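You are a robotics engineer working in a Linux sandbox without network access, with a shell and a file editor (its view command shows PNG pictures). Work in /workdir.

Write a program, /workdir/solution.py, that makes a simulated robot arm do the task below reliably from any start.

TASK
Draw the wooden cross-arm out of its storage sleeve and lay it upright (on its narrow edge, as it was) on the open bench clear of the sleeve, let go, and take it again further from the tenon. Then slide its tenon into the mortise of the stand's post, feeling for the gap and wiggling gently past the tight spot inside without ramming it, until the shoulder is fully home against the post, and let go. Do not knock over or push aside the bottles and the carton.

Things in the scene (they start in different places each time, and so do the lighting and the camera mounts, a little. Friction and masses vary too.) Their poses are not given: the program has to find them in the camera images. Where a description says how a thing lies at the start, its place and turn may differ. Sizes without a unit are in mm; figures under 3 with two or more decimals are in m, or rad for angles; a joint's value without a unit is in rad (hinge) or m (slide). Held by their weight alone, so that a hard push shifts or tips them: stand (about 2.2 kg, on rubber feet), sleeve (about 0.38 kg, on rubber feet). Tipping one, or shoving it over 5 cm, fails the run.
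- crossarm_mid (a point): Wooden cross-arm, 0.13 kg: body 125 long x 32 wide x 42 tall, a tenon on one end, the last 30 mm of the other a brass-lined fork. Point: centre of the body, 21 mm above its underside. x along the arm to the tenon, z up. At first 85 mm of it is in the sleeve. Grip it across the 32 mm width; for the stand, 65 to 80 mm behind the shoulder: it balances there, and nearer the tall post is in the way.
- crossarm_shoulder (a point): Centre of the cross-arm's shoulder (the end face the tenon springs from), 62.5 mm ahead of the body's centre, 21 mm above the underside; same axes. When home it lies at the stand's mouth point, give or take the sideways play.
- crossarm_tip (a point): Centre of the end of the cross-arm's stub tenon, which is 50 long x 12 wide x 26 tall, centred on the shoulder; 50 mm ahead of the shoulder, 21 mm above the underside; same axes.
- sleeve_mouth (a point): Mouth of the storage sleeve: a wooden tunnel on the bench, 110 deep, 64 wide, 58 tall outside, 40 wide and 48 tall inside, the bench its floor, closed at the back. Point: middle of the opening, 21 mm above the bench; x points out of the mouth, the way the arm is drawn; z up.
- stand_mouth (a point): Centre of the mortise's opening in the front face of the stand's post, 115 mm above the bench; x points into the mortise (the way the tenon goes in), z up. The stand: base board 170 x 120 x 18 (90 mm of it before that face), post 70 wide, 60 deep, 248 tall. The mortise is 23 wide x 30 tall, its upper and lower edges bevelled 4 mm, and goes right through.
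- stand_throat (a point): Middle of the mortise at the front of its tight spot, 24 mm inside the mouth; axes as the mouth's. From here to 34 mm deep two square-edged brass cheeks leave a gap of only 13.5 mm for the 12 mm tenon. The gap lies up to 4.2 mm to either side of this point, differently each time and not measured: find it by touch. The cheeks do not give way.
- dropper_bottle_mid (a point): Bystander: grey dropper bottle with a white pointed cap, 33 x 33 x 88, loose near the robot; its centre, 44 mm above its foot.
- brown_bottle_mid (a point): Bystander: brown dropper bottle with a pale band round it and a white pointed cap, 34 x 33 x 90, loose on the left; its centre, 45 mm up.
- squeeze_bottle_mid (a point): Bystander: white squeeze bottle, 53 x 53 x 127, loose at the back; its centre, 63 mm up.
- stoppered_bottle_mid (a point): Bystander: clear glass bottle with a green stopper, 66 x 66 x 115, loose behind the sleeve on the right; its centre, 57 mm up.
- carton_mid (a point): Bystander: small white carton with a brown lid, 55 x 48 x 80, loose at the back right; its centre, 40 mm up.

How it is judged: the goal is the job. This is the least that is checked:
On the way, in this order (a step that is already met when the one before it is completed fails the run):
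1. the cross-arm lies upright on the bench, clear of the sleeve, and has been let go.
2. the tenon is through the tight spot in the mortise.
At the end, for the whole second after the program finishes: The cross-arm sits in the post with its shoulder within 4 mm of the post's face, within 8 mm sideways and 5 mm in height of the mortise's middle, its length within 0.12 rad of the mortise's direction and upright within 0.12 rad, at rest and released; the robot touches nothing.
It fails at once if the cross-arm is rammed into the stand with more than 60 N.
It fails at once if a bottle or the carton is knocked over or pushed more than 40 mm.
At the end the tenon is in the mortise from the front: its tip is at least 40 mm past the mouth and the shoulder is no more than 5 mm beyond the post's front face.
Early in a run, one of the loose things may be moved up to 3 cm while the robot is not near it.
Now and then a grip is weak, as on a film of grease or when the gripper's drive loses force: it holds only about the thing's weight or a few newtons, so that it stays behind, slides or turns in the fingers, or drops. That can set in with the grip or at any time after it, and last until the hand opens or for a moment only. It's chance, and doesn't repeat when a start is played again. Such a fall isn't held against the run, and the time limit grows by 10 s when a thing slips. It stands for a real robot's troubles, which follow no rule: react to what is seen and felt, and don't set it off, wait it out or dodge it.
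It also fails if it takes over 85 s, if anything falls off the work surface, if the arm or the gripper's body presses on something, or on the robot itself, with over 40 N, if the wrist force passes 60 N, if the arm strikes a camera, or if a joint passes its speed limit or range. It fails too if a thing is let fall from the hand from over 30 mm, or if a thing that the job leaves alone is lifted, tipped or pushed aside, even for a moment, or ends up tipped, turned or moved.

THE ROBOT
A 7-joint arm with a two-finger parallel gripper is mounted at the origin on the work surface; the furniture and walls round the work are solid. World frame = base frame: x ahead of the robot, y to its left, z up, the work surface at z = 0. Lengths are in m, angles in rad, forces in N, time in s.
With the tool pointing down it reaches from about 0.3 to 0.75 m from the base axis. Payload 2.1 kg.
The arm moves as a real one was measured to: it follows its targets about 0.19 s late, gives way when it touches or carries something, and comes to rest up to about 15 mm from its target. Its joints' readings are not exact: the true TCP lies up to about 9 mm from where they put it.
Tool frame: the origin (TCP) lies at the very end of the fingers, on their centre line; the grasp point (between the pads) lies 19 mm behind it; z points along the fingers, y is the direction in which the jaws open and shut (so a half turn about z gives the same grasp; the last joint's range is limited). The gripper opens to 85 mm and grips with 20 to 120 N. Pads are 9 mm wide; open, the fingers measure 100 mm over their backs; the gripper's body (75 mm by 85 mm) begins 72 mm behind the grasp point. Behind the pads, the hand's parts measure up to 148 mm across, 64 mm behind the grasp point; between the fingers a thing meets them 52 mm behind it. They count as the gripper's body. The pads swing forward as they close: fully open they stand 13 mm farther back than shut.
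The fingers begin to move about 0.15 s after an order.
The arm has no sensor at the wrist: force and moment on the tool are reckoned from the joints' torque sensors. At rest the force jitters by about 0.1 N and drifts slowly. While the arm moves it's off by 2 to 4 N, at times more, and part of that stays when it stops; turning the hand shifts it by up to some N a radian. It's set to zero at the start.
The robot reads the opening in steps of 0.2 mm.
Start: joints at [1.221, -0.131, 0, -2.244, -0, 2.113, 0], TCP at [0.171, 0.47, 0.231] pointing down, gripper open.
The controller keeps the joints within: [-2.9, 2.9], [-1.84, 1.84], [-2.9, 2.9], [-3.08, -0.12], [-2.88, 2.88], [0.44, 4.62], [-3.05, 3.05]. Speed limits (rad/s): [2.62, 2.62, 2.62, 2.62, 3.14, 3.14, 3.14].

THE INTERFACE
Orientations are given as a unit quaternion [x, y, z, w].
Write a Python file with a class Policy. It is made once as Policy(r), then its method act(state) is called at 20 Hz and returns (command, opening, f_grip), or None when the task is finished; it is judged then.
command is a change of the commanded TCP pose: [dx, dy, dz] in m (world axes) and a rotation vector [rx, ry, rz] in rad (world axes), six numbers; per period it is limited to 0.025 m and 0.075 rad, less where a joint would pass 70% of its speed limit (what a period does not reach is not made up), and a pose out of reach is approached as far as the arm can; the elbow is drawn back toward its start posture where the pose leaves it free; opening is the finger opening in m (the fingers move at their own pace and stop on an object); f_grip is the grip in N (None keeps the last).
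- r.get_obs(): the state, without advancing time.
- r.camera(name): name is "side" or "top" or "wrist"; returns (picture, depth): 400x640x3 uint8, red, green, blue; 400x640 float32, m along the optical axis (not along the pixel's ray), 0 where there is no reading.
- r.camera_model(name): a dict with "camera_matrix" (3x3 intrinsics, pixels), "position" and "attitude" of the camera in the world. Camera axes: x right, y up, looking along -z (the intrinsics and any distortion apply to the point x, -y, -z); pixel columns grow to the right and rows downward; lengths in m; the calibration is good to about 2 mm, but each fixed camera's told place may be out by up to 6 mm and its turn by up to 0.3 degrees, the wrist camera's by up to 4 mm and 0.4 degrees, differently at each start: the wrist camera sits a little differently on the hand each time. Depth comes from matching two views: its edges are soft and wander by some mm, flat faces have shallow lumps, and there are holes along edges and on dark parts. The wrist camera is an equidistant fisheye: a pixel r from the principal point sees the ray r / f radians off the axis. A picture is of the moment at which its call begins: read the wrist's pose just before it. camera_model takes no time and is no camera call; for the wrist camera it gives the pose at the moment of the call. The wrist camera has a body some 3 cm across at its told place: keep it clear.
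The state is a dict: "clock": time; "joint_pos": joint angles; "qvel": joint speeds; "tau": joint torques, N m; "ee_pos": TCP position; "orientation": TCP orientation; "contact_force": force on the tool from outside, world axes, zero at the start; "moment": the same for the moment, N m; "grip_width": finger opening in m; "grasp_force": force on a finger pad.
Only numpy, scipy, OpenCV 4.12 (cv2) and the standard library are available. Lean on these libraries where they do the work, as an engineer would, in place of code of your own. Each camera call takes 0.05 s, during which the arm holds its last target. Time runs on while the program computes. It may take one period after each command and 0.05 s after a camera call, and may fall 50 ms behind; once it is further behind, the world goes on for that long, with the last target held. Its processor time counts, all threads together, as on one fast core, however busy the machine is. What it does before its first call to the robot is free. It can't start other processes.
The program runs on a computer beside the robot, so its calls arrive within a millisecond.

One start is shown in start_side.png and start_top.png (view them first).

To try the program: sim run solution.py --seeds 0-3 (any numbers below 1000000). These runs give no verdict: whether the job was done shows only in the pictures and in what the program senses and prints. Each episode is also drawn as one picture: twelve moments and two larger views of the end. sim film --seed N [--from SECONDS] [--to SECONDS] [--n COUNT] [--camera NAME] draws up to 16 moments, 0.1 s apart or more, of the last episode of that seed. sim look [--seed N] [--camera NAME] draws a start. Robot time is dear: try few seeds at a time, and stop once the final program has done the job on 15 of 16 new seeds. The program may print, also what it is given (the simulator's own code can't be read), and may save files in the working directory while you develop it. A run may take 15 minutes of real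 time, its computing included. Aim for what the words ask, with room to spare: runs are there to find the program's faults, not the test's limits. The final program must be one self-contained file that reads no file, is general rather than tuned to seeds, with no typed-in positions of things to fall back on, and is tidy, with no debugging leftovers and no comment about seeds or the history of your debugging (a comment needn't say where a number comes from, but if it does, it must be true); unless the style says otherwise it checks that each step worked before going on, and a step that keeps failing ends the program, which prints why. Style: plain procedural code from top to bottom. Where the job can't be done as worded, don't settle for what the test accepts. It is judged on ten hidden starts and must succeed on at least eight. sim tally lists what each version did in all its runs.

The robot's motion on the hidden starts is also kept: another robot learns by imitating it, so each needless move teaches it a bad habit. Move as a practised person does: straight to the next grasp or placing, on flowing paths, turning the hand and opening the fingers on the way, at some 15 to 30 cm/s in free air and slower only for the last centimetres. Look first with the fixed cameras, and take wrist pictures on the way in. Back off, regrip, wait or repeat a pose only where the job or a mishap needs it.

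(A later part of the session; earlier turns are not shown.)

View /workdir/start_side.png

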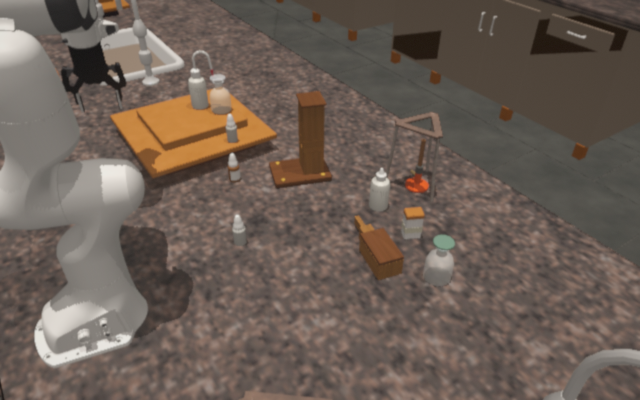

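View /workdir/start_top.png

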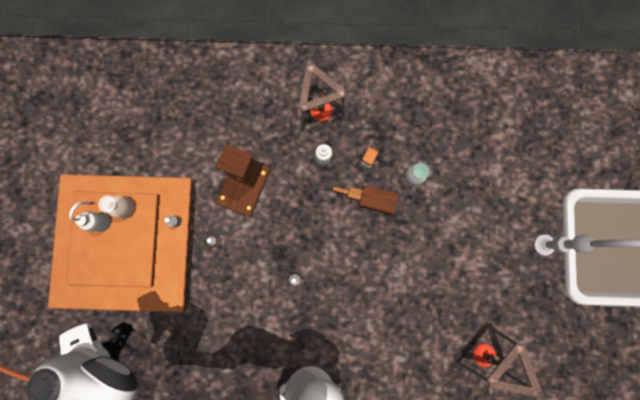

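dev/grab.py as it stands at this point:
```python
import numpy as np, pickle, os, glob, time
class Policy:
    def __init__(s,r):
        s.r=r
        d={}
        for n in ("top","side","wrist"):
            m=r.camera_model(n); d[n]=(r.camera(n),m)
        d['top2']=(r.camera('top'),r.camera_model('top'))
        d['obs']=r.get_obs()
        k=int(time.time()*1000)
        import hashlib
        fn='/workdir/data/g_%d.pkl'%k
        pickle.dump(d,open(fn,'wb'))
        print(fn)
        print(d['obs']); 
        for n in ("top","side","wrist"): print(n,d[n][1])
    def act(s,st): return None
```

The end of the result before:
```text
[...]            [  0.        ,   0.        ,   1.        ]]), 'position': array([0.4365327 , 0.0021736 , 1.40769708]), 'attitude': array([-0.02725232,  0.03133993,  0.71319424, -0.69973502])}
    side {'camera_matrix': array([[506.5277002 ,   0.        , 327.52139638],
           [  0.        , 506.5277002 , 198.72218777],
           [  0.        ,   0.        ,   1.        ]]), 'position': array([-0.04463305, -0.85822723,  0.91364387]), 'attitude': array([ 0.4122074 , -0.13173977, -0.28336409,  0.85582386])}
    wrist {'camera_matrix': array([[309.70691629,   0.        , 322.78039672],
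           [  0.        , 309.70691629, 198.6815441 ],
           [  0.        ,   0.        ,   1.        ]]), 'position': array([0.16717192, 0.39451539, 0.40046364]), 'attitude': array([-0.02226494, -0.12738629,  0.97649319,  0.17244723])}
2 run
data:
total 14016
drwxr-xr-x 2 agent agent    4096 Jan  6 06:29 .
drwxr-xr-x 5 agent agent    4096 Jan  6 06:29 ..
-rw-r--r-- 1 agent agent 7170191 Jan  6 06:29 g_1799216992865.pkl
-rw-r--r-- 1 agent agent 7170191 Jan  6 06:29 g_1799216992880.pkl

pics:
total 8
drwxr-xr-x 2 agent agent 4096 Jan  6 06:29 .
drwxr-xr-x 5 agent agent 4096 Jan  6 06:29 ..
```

```bash
cd /workdir; rm data/*; sed -i "s/k=int(time.time()\*1000)/k=int(abs(d['top'][1]['position'][0])*1e9)/; /print(d\['obs'\])/d; /for n in (\"top\",\"side\",\"wrist\"): print/d" dev/grab.py; sim run dev/grab.py --seeds 0-15 > dev/g.log; python3 - <<'E'
import re,os
t=open('/workdir/dev/g.log').read()
for s,f in re.findall(r'seed (\d+):.*?(/workdir/data/g_\d+\.pkl)',t,re.S):
    os.rename(f,'/workdir/data/s%d.pkl'%int(s))
E
ls data pics; cat > dev/u.py <<'E'
import numpy as np,pickle,cv2
from scipy.spatial.transform import Rotation as R
def load(s): return pickle.load(open('/workdir/data/s%d.pkl'%s,'rb'))
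def cloud(dep,m,fish=False):
    K=m['camera_matrix'];v,u=np.mgrid[:400,:640]
    x=(u-K[0,2])/K[0,0];y=(v-K[1,2])/K[1,1]
    if fish:
        r=np.hypot(x,y)+1e-9;k=np.tan(np.minimum(r,1.5))/r;x=x*k;y=y*k
    P=np.stack([x*dep,-y*dep,-dep],-1)
    return P@R.from_quat(m['attitude']).as_matrix().T+m['position']
def save(n,im): cv2.imwrite('/workdir/pics/'+n,np.ascontiguousarray(im[...,::-1]))
E
cd dev; python3 - <<'E'
from u import *
for cam in('top','side'):
    ims=[load(s)[cam][0][0] for s in range(12)]
    if cam=='top': ims=[cv2.resize(i[60:340,130:490],None,fx=1.3,fy=1.3) for i in ims]
    else: ims=[cv2.resize(i[60:340,160:520],None,fx=1.3,fy=1.3) for i in ims]
    save(cam+'s.png',np.vstack([np.hstack(ims[i*4:i*4+4]) for i in range(3)]))
E
```

View /workdir/pics/tops.png

View /workdir/pics/sides.png

```text
data:
s0.pkl
s1.pkl
s10.pkl
s11.pkl
s12.pkl
s13.pkl
s14.pkl
s15.pkl
s2.pkl
s3.pkl
s4.pkl
s5.pkl
s6.pkl
s7.pkl
s8.pkl
s9.pkl

pics:
```

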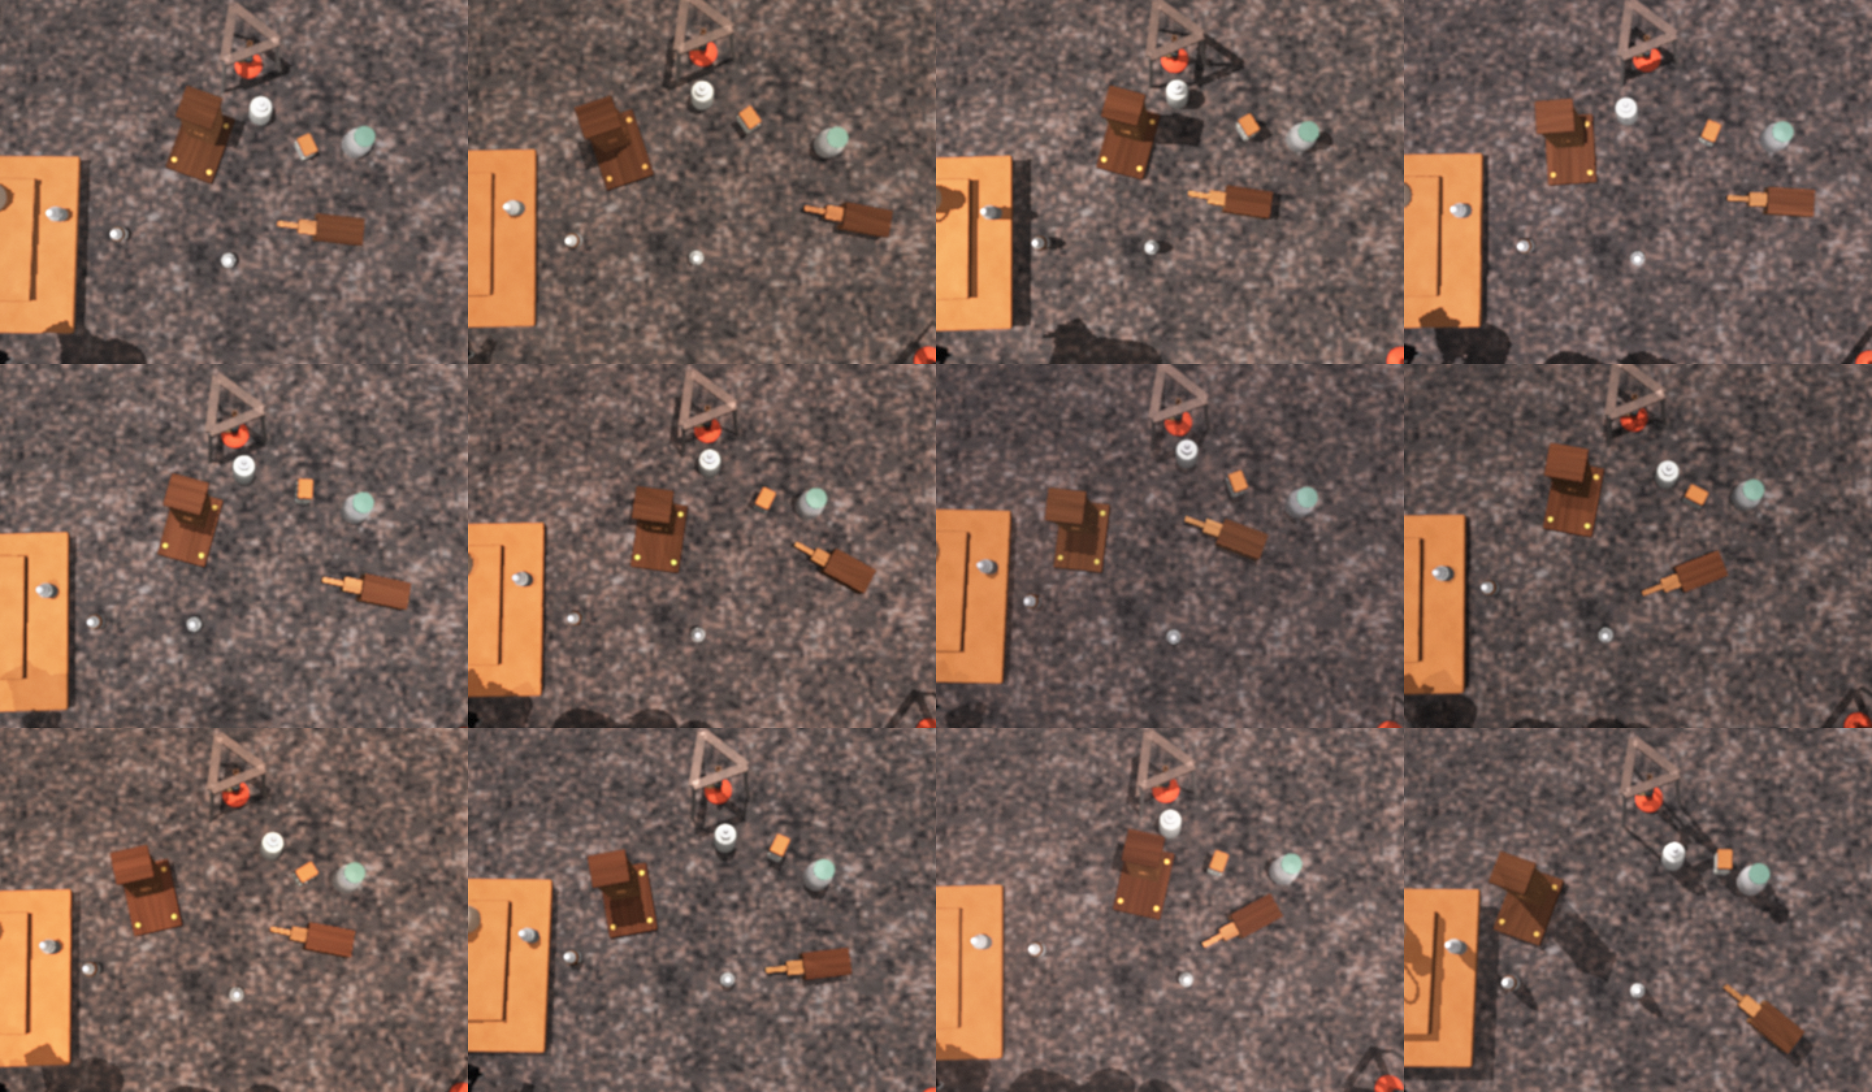

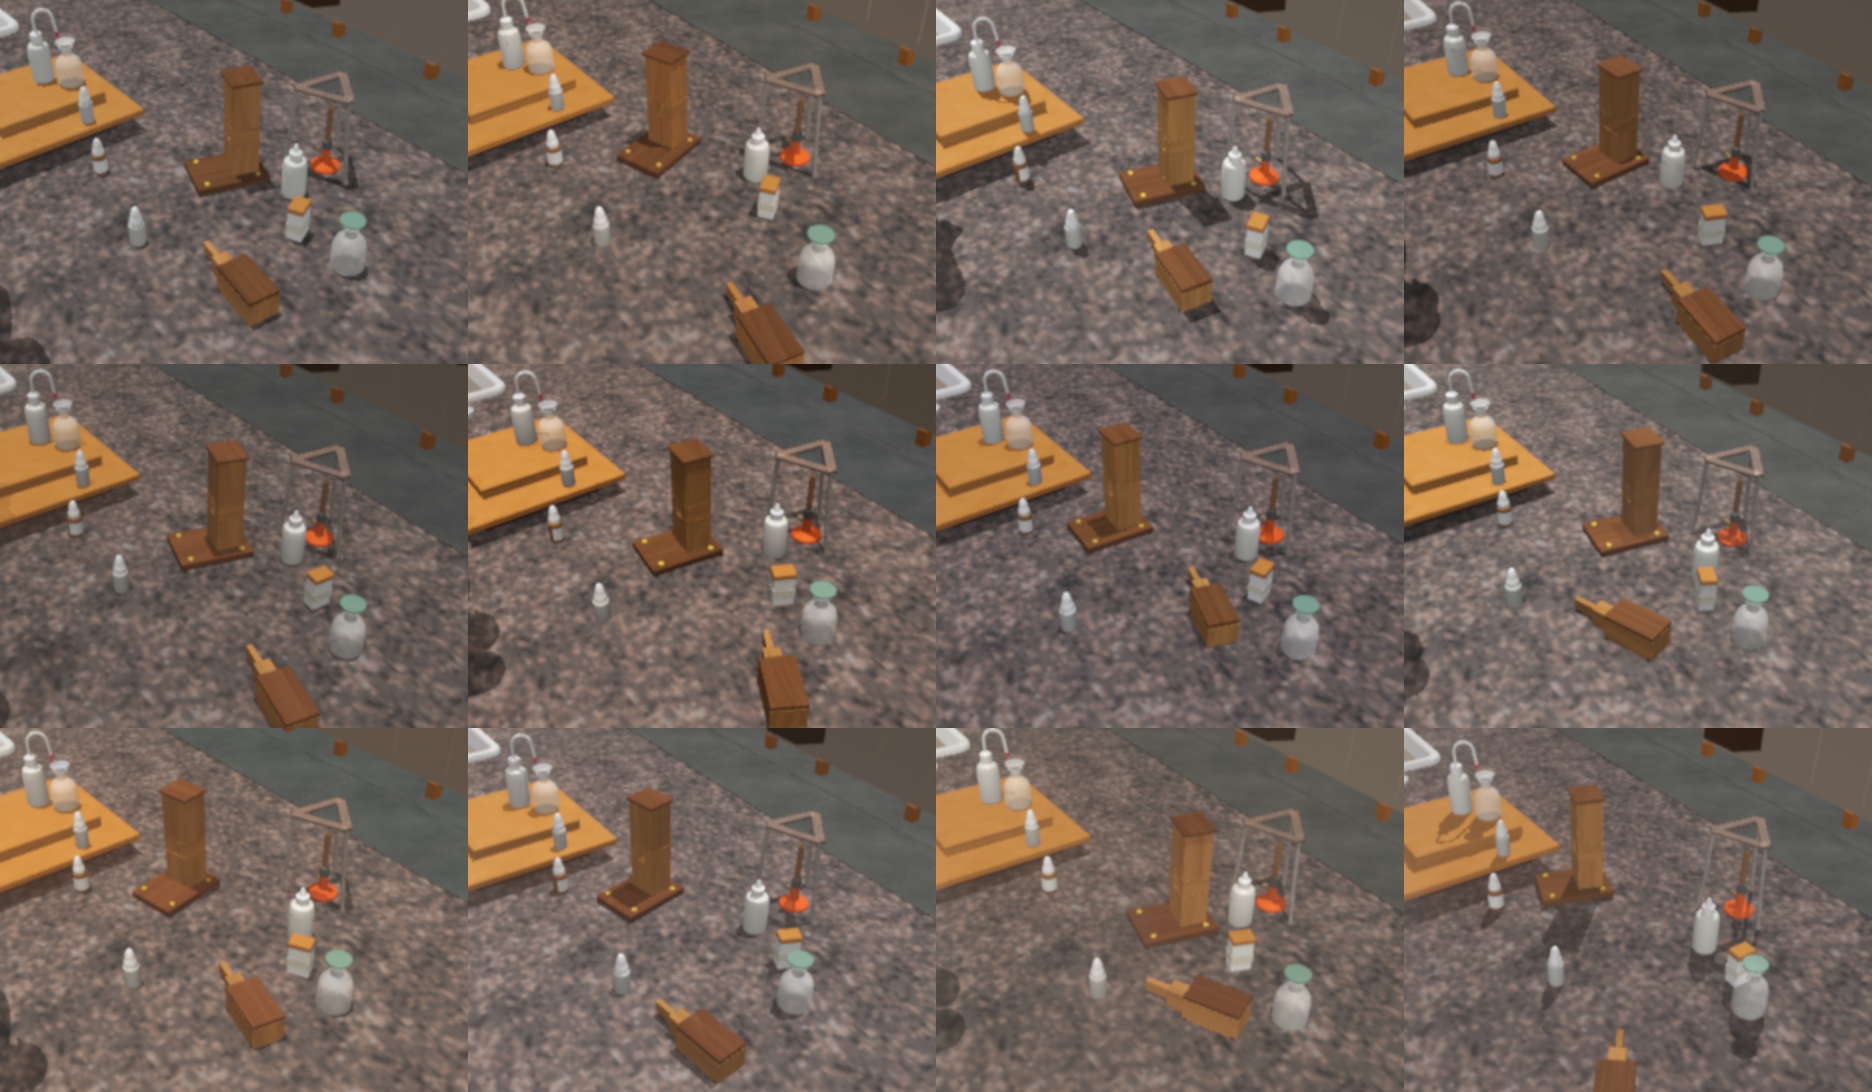

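```bash
cd /workdir/dev; python3 - <<'E'
from u import *
rows=[]
for s in (0,9):
    d=load(s);row=[]
    for cam in('top','side'):
        (im,dep),m=d[cam];P=cloud(dep,m)
        z=np.clip((P[...,2]+.01)/.15,0,1);c=cv2.applyColorMap((z*255).astype('u1'),cv2.COLORMAP_TURBO)[...,::-1].copy();c[dep==0]=0
        row.append(cv2.resize(c[60:340,150:500],None,fx=2.6,fy=2.6,interpolation=0))
        Z=P[...,2][(dep>0)&(abs(P[...,2])<.02)&(P[...,0]>.25)&(P[...,0]<.75)&(abs(P[...,1])<.35)]
        print(s,cam,np.median(Z),Z.std())
    rows.append(np.hstack(row))
save('d.png',np.vstack(rows))
d=load(0);(im,dep),m=d['wrist'];P=cloud(dep,m,True)
z=np.clip((P[...,2]+.01)/.25,0,1);c=cv2.applyColorMap((z*255).astype('u1'),cv2.COLORMAP_TURBO)[...,::-1].copy();c[dep==0]=0
save('w.png',cv2.resize(np.hstack([im,c]),None,fx=1.5,fy=1.5))
o=d['obs'];Rt=R.from_quat(o['orientation'])
print(Rt.inv().apply(m['position']-o['ee_pos']),(Rt.inv()*R.from_quat(m['attitude'])).as_matrix(),Rt.as_matrix())
print(dep[dep>0].min())
a=d['top'][0][1];b=d['top2'][0][1];print(np.std((a-b)[(a>0)&(b>0)]))
E
```

View /workdir/pics/d.png

View /workdir/pics/w.png

```text
0 top 0.004392790118366685 0.004477730178559661
0 side -0.009516290557311735 0.005927012153018658
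9 top 0.0012464074881672893 0.005017004819294481
9 side -0.009772292835951268 0.006525448475627899
[-0.07208784  0.02184239 -0.16971203] [[-2.63854440e-04 -9.66232750e-01 -2.57670727e-01]
 [-9.99999865e-01  1.39727741e-04  5.00036950e-04]
 [-4.47148328e-04  2.57670824e-01 -9.66232656e-01]] [[ 3.42706716e-01  9.39442345e-01 -4.32374098e-04]
 [ 9.39441613e-01 -3.42706989e-01 -1.17294855e-03]
 [-1.25009516e-03 -4.21287502e-06 -9.99999219e-01]]
0.05016572
0.0071101575
```

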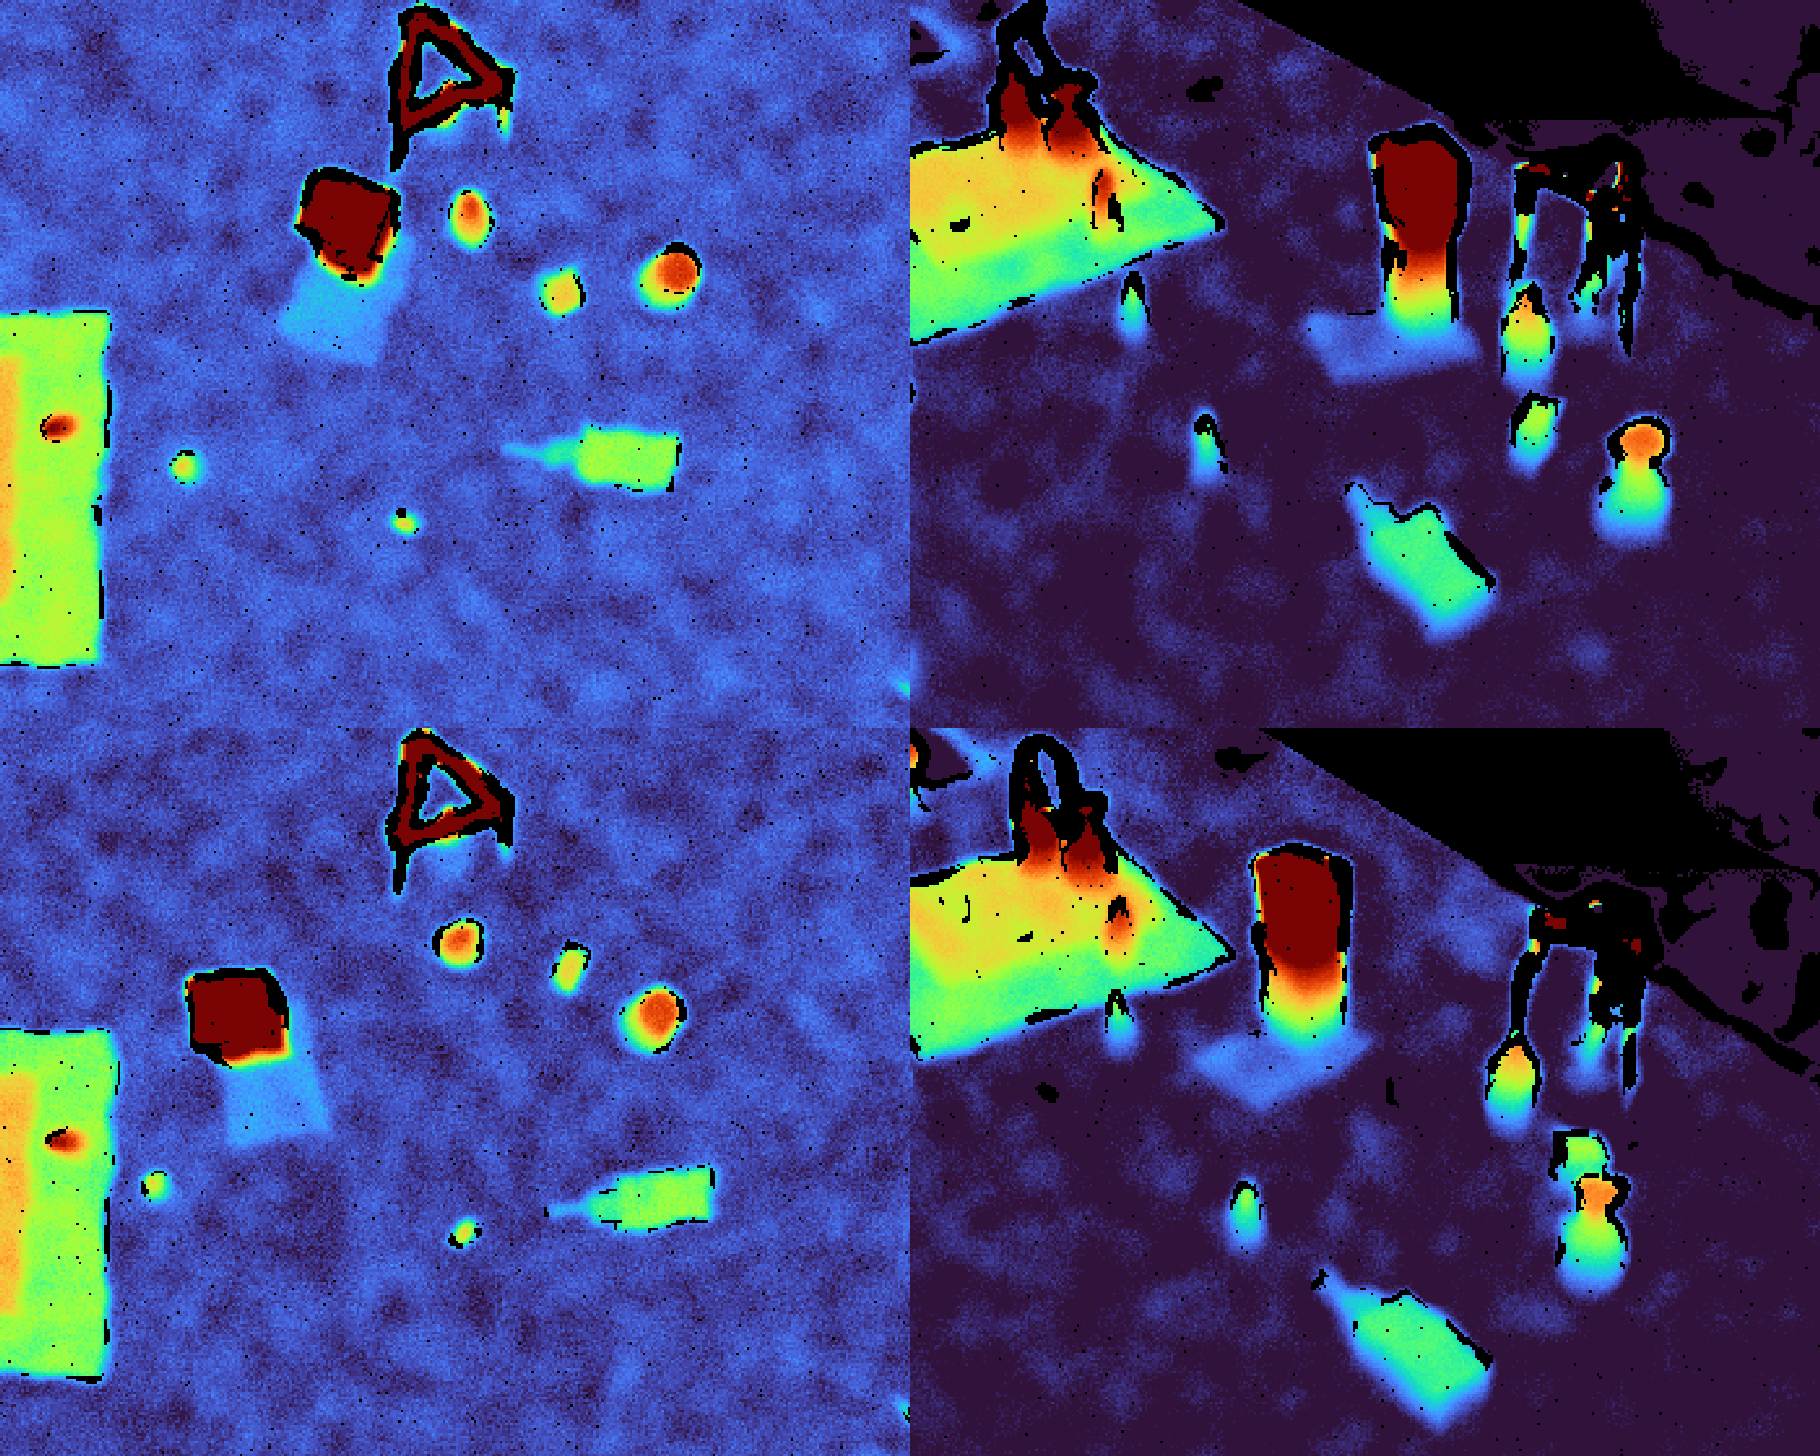

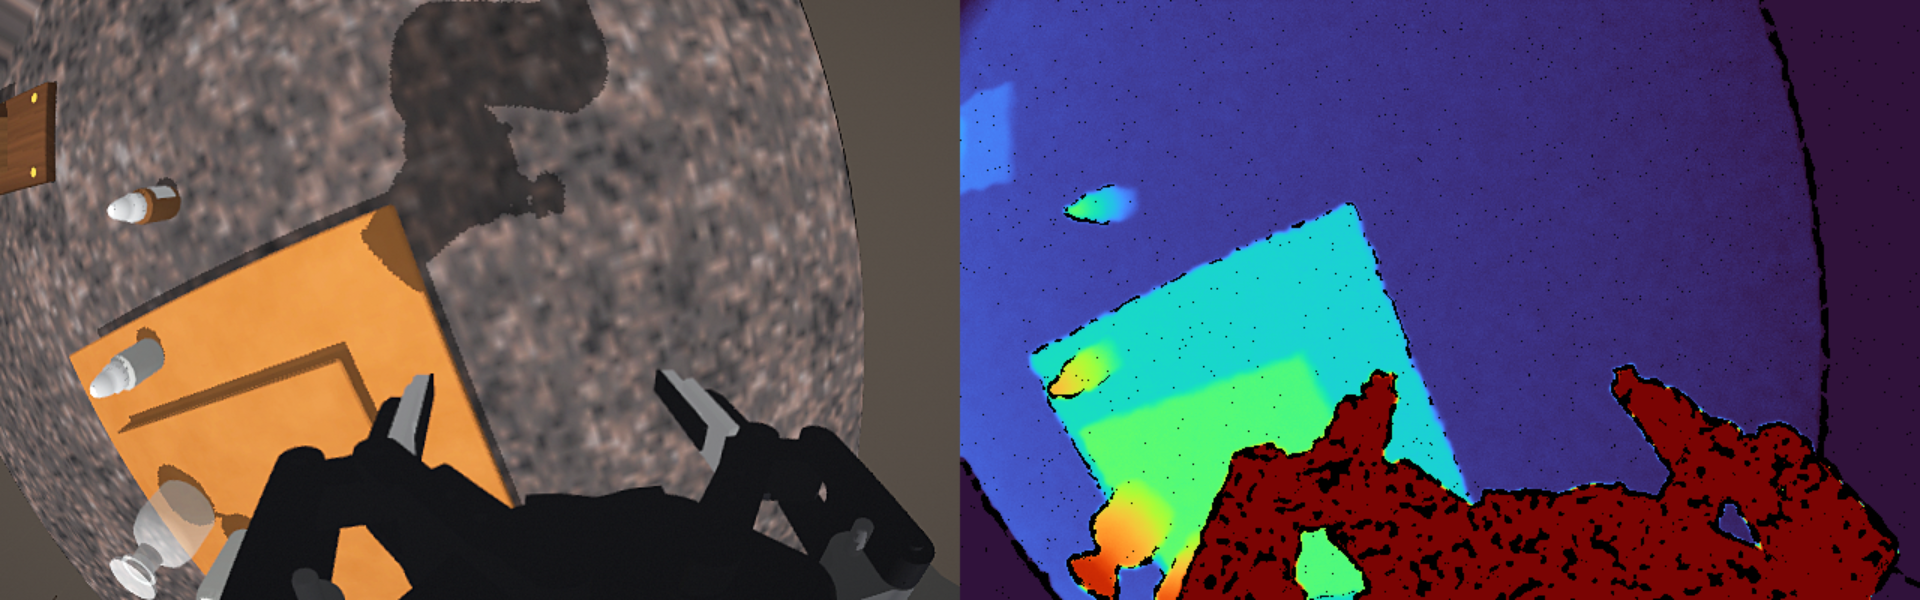

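```bash
cd /workdir/dev; cat > c1.py <<'E'
from u import *
from scipy import ndimage as ni
ims=[]
for s in range(16):
    d=load(s);(im,dep),m=d['top'];P=cloud(dep,m)
    f=im.astype('f4');sat=(f[...,0]-f[...,2])/(f[...,0]+f[...,2]+1)
    ims.append(np.clip(sat[60:340,130:490]*400,0,255).astype('u1'))
    w=sat>.28
    lab,n=ni.label(ni.binary_opening(w,np.ones((2,2))))
    print(s)
    for i in range(1,n+1):
        k=(lab==i)&(dep>0)
        if k.sum()>60:
            p=P[k]
            if .2<p[:,0].mean()<.85 and abs(p[:,1].mean())<.5:print('   ',k.sum(),p.mean(0).round(3),np.percentile(p[:,2],[10,50,90,97]).round(3),f[k].mean(0).round())
cv2.imwrite('../pics/sat.png',np.vstack([np.hstack(ims[i*4:i*4+4]) for i in range(4)]))
E
python3 c1.py
```

View /workdir/pics/sat.png

```text
0
    2224 [0.678 0.101 0.102] [0.016 0.028 0.253 0.256] [113.  71.  47.]
    170 [ 0.671 -0.147  0.071] [0.046 0.077 0.086 0.087] [221. 145.  89.]
    984 [ 0.475 -0.2    0.051] [0.027 0.057 0.064 0.067] [140.  89.  61.]
1
    2331 [0.636 0.2   0.085] [0.002 0.014 0.238 0.242] [102.  62.  40.]
    165 [ 0.7   -0.11   0.056] [0.03  0.061 0.071 0.074] [217. 140.  84.]
    1067 [ 0.459 -0.355  0.036] [0.015 0.041 0.049 0.052] [125.  76.  50.]
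2
    2183 [0.674 0.108 0.091] [0.008 0.019 0.246 0.249] [113.  68.  45.]
    164 [ 0.698 -0.182  0.062] [0.037 0.067 0.076 0.077] [208. 133.  81.]
    928 [ 0.519 -0.152  0.042] [0.021 0.046 0.055 0.057] [140.  88.  58.]
3
    2204 [0.647 0.172 0.094] [0.013 0.023 0.248 0.25 ] [127.  78.  54.]
    163 [ 0.681 -0.163  0.068] [0.048 0.074 0.081 0.082] [224. 148.  91.]
    957 [ 0.515 -0.326  0.048] [0.024 0.054 0.063 0.066] [143.  89.  62.]
4
    2165 [0.635 0.1   0.09 ] [0.008 0.019 0.245 0.248] [130.  78.  52.]
    174 [ 0.716 -0.171  0.062] [0.04  0.066 0.078 0.08 ] [227. 152.  91.]
    1054 [ 0.475 -0.324  0.043] [0.02  0.05  0.057 0.059] [156.  98.  66.]
5
    2200 [0.602 0.108 0.1  ] [0.014 0.025 0.246 0.249] [114.  68.  44.]
    162 [ 0.685 -0.145  0.067] [0.047 0.07  0.081 0.084] [222. 144.  86.]
    1023 [ 0.517 -0.322  0.047] [0.023 0.053 0.061 0.063] [132.  80.  52.]
6
    147 [ 0.717 -0.158  0.076] [0.056 0.079 0.09  0.092] [213. 135.  83.]
    2213 [0.584 0.211 0.096] [0.018 0.027 0.253 0.257] [104.  65.  45.]
    978 [ 0.588 -0.148  0.052] [0.03  0.057 0.066 0.069] [126.  81.  56.]
7
    2375 [0.676 0.133 0.107] [0.023 0.033 0.256 0.259] [109.  64.  42.]
    183 [ 0.677 -0.151  0.071] [0.044 0.075 0.091 0.093] [205. 129.  76.]
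    1003 [ 0.492 -0.138  0.057] [0.035 0.063 0.069 0.071] [129.  77.  51.]
8
    2246 [0.616 0.196 0.089] [0.012 0.022 0.25  0.252] [128.  72.  47.]
    162 [ 0.663 -0.174  0.06 ] [0.029 0.067 0.079 0.082] [226. 149.  89.]
    1025 [ 0.504 -0.206  0.044] [0.021 0.051 0.059 0.062] [155.  90.  59.]
9
    146 [ 0.73  -0.158  0.061] [0.023 0.068 0.082 0.084] [221. 150.  91.]
    2288 [0.601 0.205 0.1  ] [0.014 0.025 0.248 0.251] [105.  61.  40.]
    963 [ 0.449 -0.247  0.049] [0.024 0.054 0.062 0.065] [136.  81.  54.]
10
    2110 [0.638 0.05  0.095] [0.015 0.025 0.246 0.249] [124.  75.  53.]
    160 [ 0.679 -0.131  0.059] [0.029 0.064 0.081 0.083] [226. 151.  94.]
    951 [ 0.537 -0.196  0.045] [0.022 0.05  0.059 0.061] [148.  92.  65.]
11
    153 [ 0.707 -0.19   0.057] [0.035 0.063 0.071 0.073] [212. 136.  83.]
    2310 [0.599 0.272 0.085] [0.005 0.016 0.239 0.242] [104.  65.  43.]
    1029 [ 0.333 -0.289  0.042] [0.017 0.048 0.055 0.057] [130.  82.  55.]
12
    164 [ 0.738 -0.158  0.068] [0.047 0.072 0.083 0.086] [230. 156.  95.]
    2100 [0.58  0.169 0.102] [0.018 0.027 0.253 0.256] [116.  73.  49.]
    988 [ 0.381 -0.242  0.052] [0.032 0.057 0.064 0.066] [143.  91.  61.]
13
    150 [ 0.663 -0.152  0.068] [0.05  0.073 0.08  0.082] [227. 153.  95.]
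    2311 [0.587 0.257 0.093] [0.011 0.021 0.248 0.251] [130.  80.  55.]
    950 [ 0.447 -0.156  0.044] [0.023 0.048 0.057 0.06 ] [159. 100.  69.]
14
    151 [ 0.737 -0.131  0.067] [0.048 0.071 0.08  0.083] [227. 150.  92.]
    2096 [0.587 0.08  0.094] [0.013 0.023 0.246 0.249] [126.  78.  51.]
    1045 [ 0.572 -0.186  0.048] [0.024 0.054 0.062 0.064] [136.  85.  56.]
15
    171 [ 0.734 -0.19   0.064] [0.036 0.07  0.079 0.083] [223. 150.  92.]
    2256 [0.62  0.116 0.096] [0.015 0.025 0.248 0.251] [124.  75.  52.]
    1049 [ 0.446 -0.285  0.051] [0.031 0.056 0.063 0.064] [145.  90.  62.]
```

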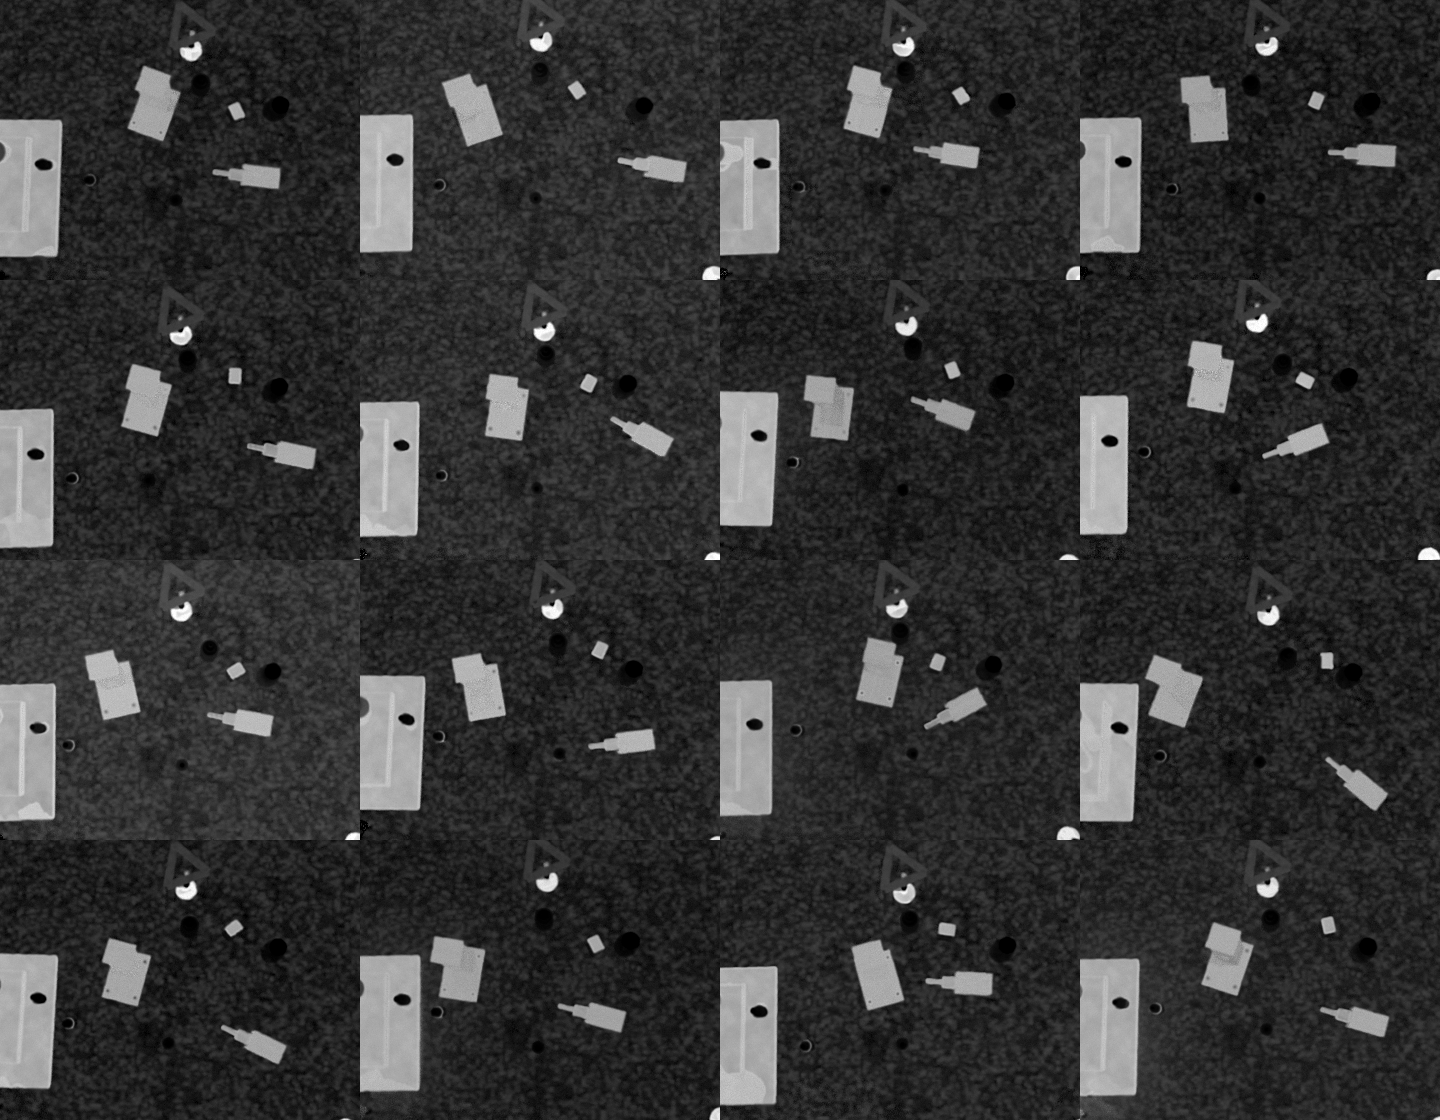

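```bash
cd /workdir/dev; cat > per.py <<'E'
import numpy as np, cv2
from types import SimpleNamespace as NS
from scipy import ndimage
from scipy.optimize import least_squares
from scipy.spatial.transform import Rotation as Rot
cv2.setNumThreads(1)

def boxes(*spans):
    s=np.array(spans,float).reshape(-1,3,2)/1000
    return s.mean(2),(s[...,1]-s[...,0])/2
ARM_S=[(-125,0,-16,16,-21,21),(0,50,-6,6,-13,13)]
ARM=boxes(*ARM_S)
SLEEVE=boxes((-110,0,-32,32,-21,37))
STOWED=boxes(*ARM_S,(-150,-40,-32,32,-21,37))
STAND=boxes((-90,80,-60,60,-115,-97),(0,60,-35,35,-97,133))

def pose(p,yaw): return NS(p=np.array(p,float),R=Rot.from_euler('z',yaw).as_matrix())
def yaw_of(P): return np.arctan2(P.R[1,0],P.R[0,0])
def rays(K,u,v,fish):
    x=(u-K[0,2])/K[0,0];y=(v-K[1,2])/K[1,1]
    if fish:
        r=np.hypot(x,y)+1e-9;k=np.tan(np.minimum(r,1.5))/r;x=x*k;y=y*k
    return np.stack([x,-y,-np.ones_like(x)],-1)
TAB={}
def make_view(name,im,dep,m):
    K=m['camera_matrix'];fish=name=='wrist'
    if name not in TAB:
        v,u=np.mgrid[:400,:640];TAB[name]=rays(K,u,v,fish).astype('f4')
    R=Rot.from_quat(m['attitude']).as_matrix();eye=m['position']
    D=cv2.transform(TAB[name],R)
    pts=D*dep[...,None]+eye.astype('f4')
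    f=im.astype('f4');sat=(f[...,0]-f[...,2])/(f[...,0]+f[...,2]+8)
    wood=cv2.morphologyEx((sat>.27).astype('u1'),cv2.MORPH_OPEN,np.ones((2,2) if 0 else (3,3),'u1'))
    return NS(im=im,dep=dep,D=D,pts=pts,wood=wood,eye=eye,K=K,R=R,fish=fish)
def sdf(B,q):
    d=abs(q[:,None]-B[0])-B[1]
    return (np.linalg.norm(np.maximum(d,0),axis=2)+np.minimum(d.max(2),0)).min(1)
def miss(B,o,d):
    n=np.cross(d[:,None],np.eye(3));n/=np.linalg.norm(n,axis=2,keepdims=True)+1e-9
    return (abs(n@(o-B[0]).T)-abs(n)@B[1].T).max(1).min(1)
def project(V,p):
    c=(p-V.eye)@V.R;x=c[:,0]/-c[:,2];y=c[:,1]/c[:,2]
    if V.fish:
        r=np.hypot(x,y)+1e-9;k=np.arctan2(np.hypot(c[:,0],c[:,1]),-c[:,2])/r*np.sign(-c[:,2]);x=x*k;y=y*k
    return np.c_[x*V.K[0,0]+V.K[0,2],y*V.K[1,1]+V.K[1,2]]
def draw(im,V,B,P,sc=1,col=(0,255,0)):
    for c,h in zip(*B):
        for a in range(3):
            for s1 in(-1,1):
                for s2 in(-1,1):
                    q=np.zeros((12,3));q[:,a]=np.linspace(-1,1,12);q[:,(a+1)%3]=s1;q[:,(a+2)%3]=s2
                    uv=(project(V,(c+q*h)@P.R.T+P.p)+.5)*sc-.5
                    cv2.polylines(im,[(uv*16).astype('i4')],False,col,1,cv2.LINE_AA,4)
def coarse(V):
    P=V.pts;ok=V.dep>0
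    b=P[::4,::4][ok[::4,::4]];b=b[(abs(b[:,2])<.02)&(b[:,0]>.2)&(b[:,0]<.8)&(abs(b[:,1])<.45)]
    c=np.linalg.lstsq(np.c_[b[:,:2],np.ones(len(b))],b[:,2],rcond=None)[0]
    h=P[...,2]-P[...,:2]@c[:2]-c[2]
    def at(k,z): d=V.D[k];return (V.eye+d*((z-V.eye[2])/d[:,2])[:,None])[:,:2]
    rr=np.hypot(P[...,0],P[...,1])
    w=(V.wood>0)&ok&(rr<.9)&(P[...,0]>.15)
    lab,n=ndimage.label(w&(abs(h-.248)<.02));k=lab==1+np.argmax(np.bincount(lab.ravel())[1:])
    top=at(k,.248).mean(0)
    k=w&(abs(h-.018)<.012)&(np.linalg.norm(P[...,:2]-top,axis=2)<.14)
    q=at(k,.018);(cx,cy),(a,b_),ang=cv2.minAreaRect(q.astype('f4'))
    yaws=np.radians(ang)+np.arange(4)*np.pi/2;dv=top-q.mean(0)
    y=yaws[np.argmax(np.cos(yaws)*dv[0]+np.sin(yaws)*dv[1])]
    stand=pose([top[0]-.03*np.cos(y),top[1]-.03*np.sin(y),.115],y)
    lab,n=ndimage.label(V.wood);best=None
    for i in range(1,n+1):
        k=(lab==i)&w
        if 600<k.sum()<1400 and abs(np.median(h[k])-.055)<.012:
            q=at(k,.05);mu=q.mean(0);e=np.linalg.svd(q-mu,full_matrices=False)[2][0];t=(q-mu)@e
            if np.mean(t**3)<0:e=-e;t=-t
            if abs(np.ptp(t)-.2)<.03: best=pose([*(mu+e*(t.max()-.05)),.021],np.arctan2(e[1],e[0]))
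    return stand,best
E
cat > c2.py <<'E'
from u import *
from per import *
ims=[]
for s in range(16):
    d=load(s);(im,dep),m=d['top'];V=make_view('top',im,dep,m);st,a=coarse(V)
    print(s,st.p.round(3),np.degrees(yaw_of(st)).round(),a.p.round(3),np.degrees(yaw_of(a)).round())
    o=cv2.resize(im,None,fx=2,fy=2);draw(o,V,STAND,st,2);draw(o,V,STOWED,a,2);ims.append(o[240:580,400:950])
save('o.png',np.vstack([np.hstack(ims[i*4:i*4+4]) for i in range(4)]))
E
python3 c2.py
```

View /workdir/pics/o.png

```text
0 [0.686 0.103 0.115] -19.0 [ 0.481 -0.128  0.021] 85.0
1 [0.64  0.203 0.115] 18.0 [ 0.474 -0.279  0.021] 78.0
2 [0.679 0.112 0.115] -15.0 [ 0.53  -0.081  0.021] 81.0
3 [0.652 0.174 0.115] 3.0 [ 0.519 -0.25   0.021] 86.0
4 [0.642 0.099 0.115] -17.0 [ 0.492 -0.249  0.021] 77.0
5 [0.608 0.112 0.115] -9.0 [ 0.55  -0.258  0.021] 62.0
6 [0.591 0.218 0.115] -5.0 [ 0.613 -0.081  0.021] 70.0
7 [0.683 0.134 0.115] -11.0 [ 0.466 -0.068  0.021] 110.0
8 [0.625 0.201 0.115] 12.0 [ 0.519 -0.135  0.021] 78.0
9 [0.608 0.208 0.115] 11.0 [ 0.439 -0.178  0.021] 98.0
10 [0.645 0.053 0.115] -14.0 [ 0.503 -0.13   0.021] 117.0
11 [0.604 0.277 0.115] -19.0 [ 0.379 -0.228  0.021] 53.0
12 [0.589 0.171 0.115] -13.0 [ 0.41  -0.174  0.021] 67.0
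13 [0.59  0.261 0.115] -10.0 [ 0.467 -0.084  0.021] 74.0
14 [0.595 0.084 0.115] 15.0 [ 0.577 -0.114  0.021] 86.0
15 [0.627 0.121 0.115] -18.0 [ 0.466 -0.214  0.021] 75.0
```

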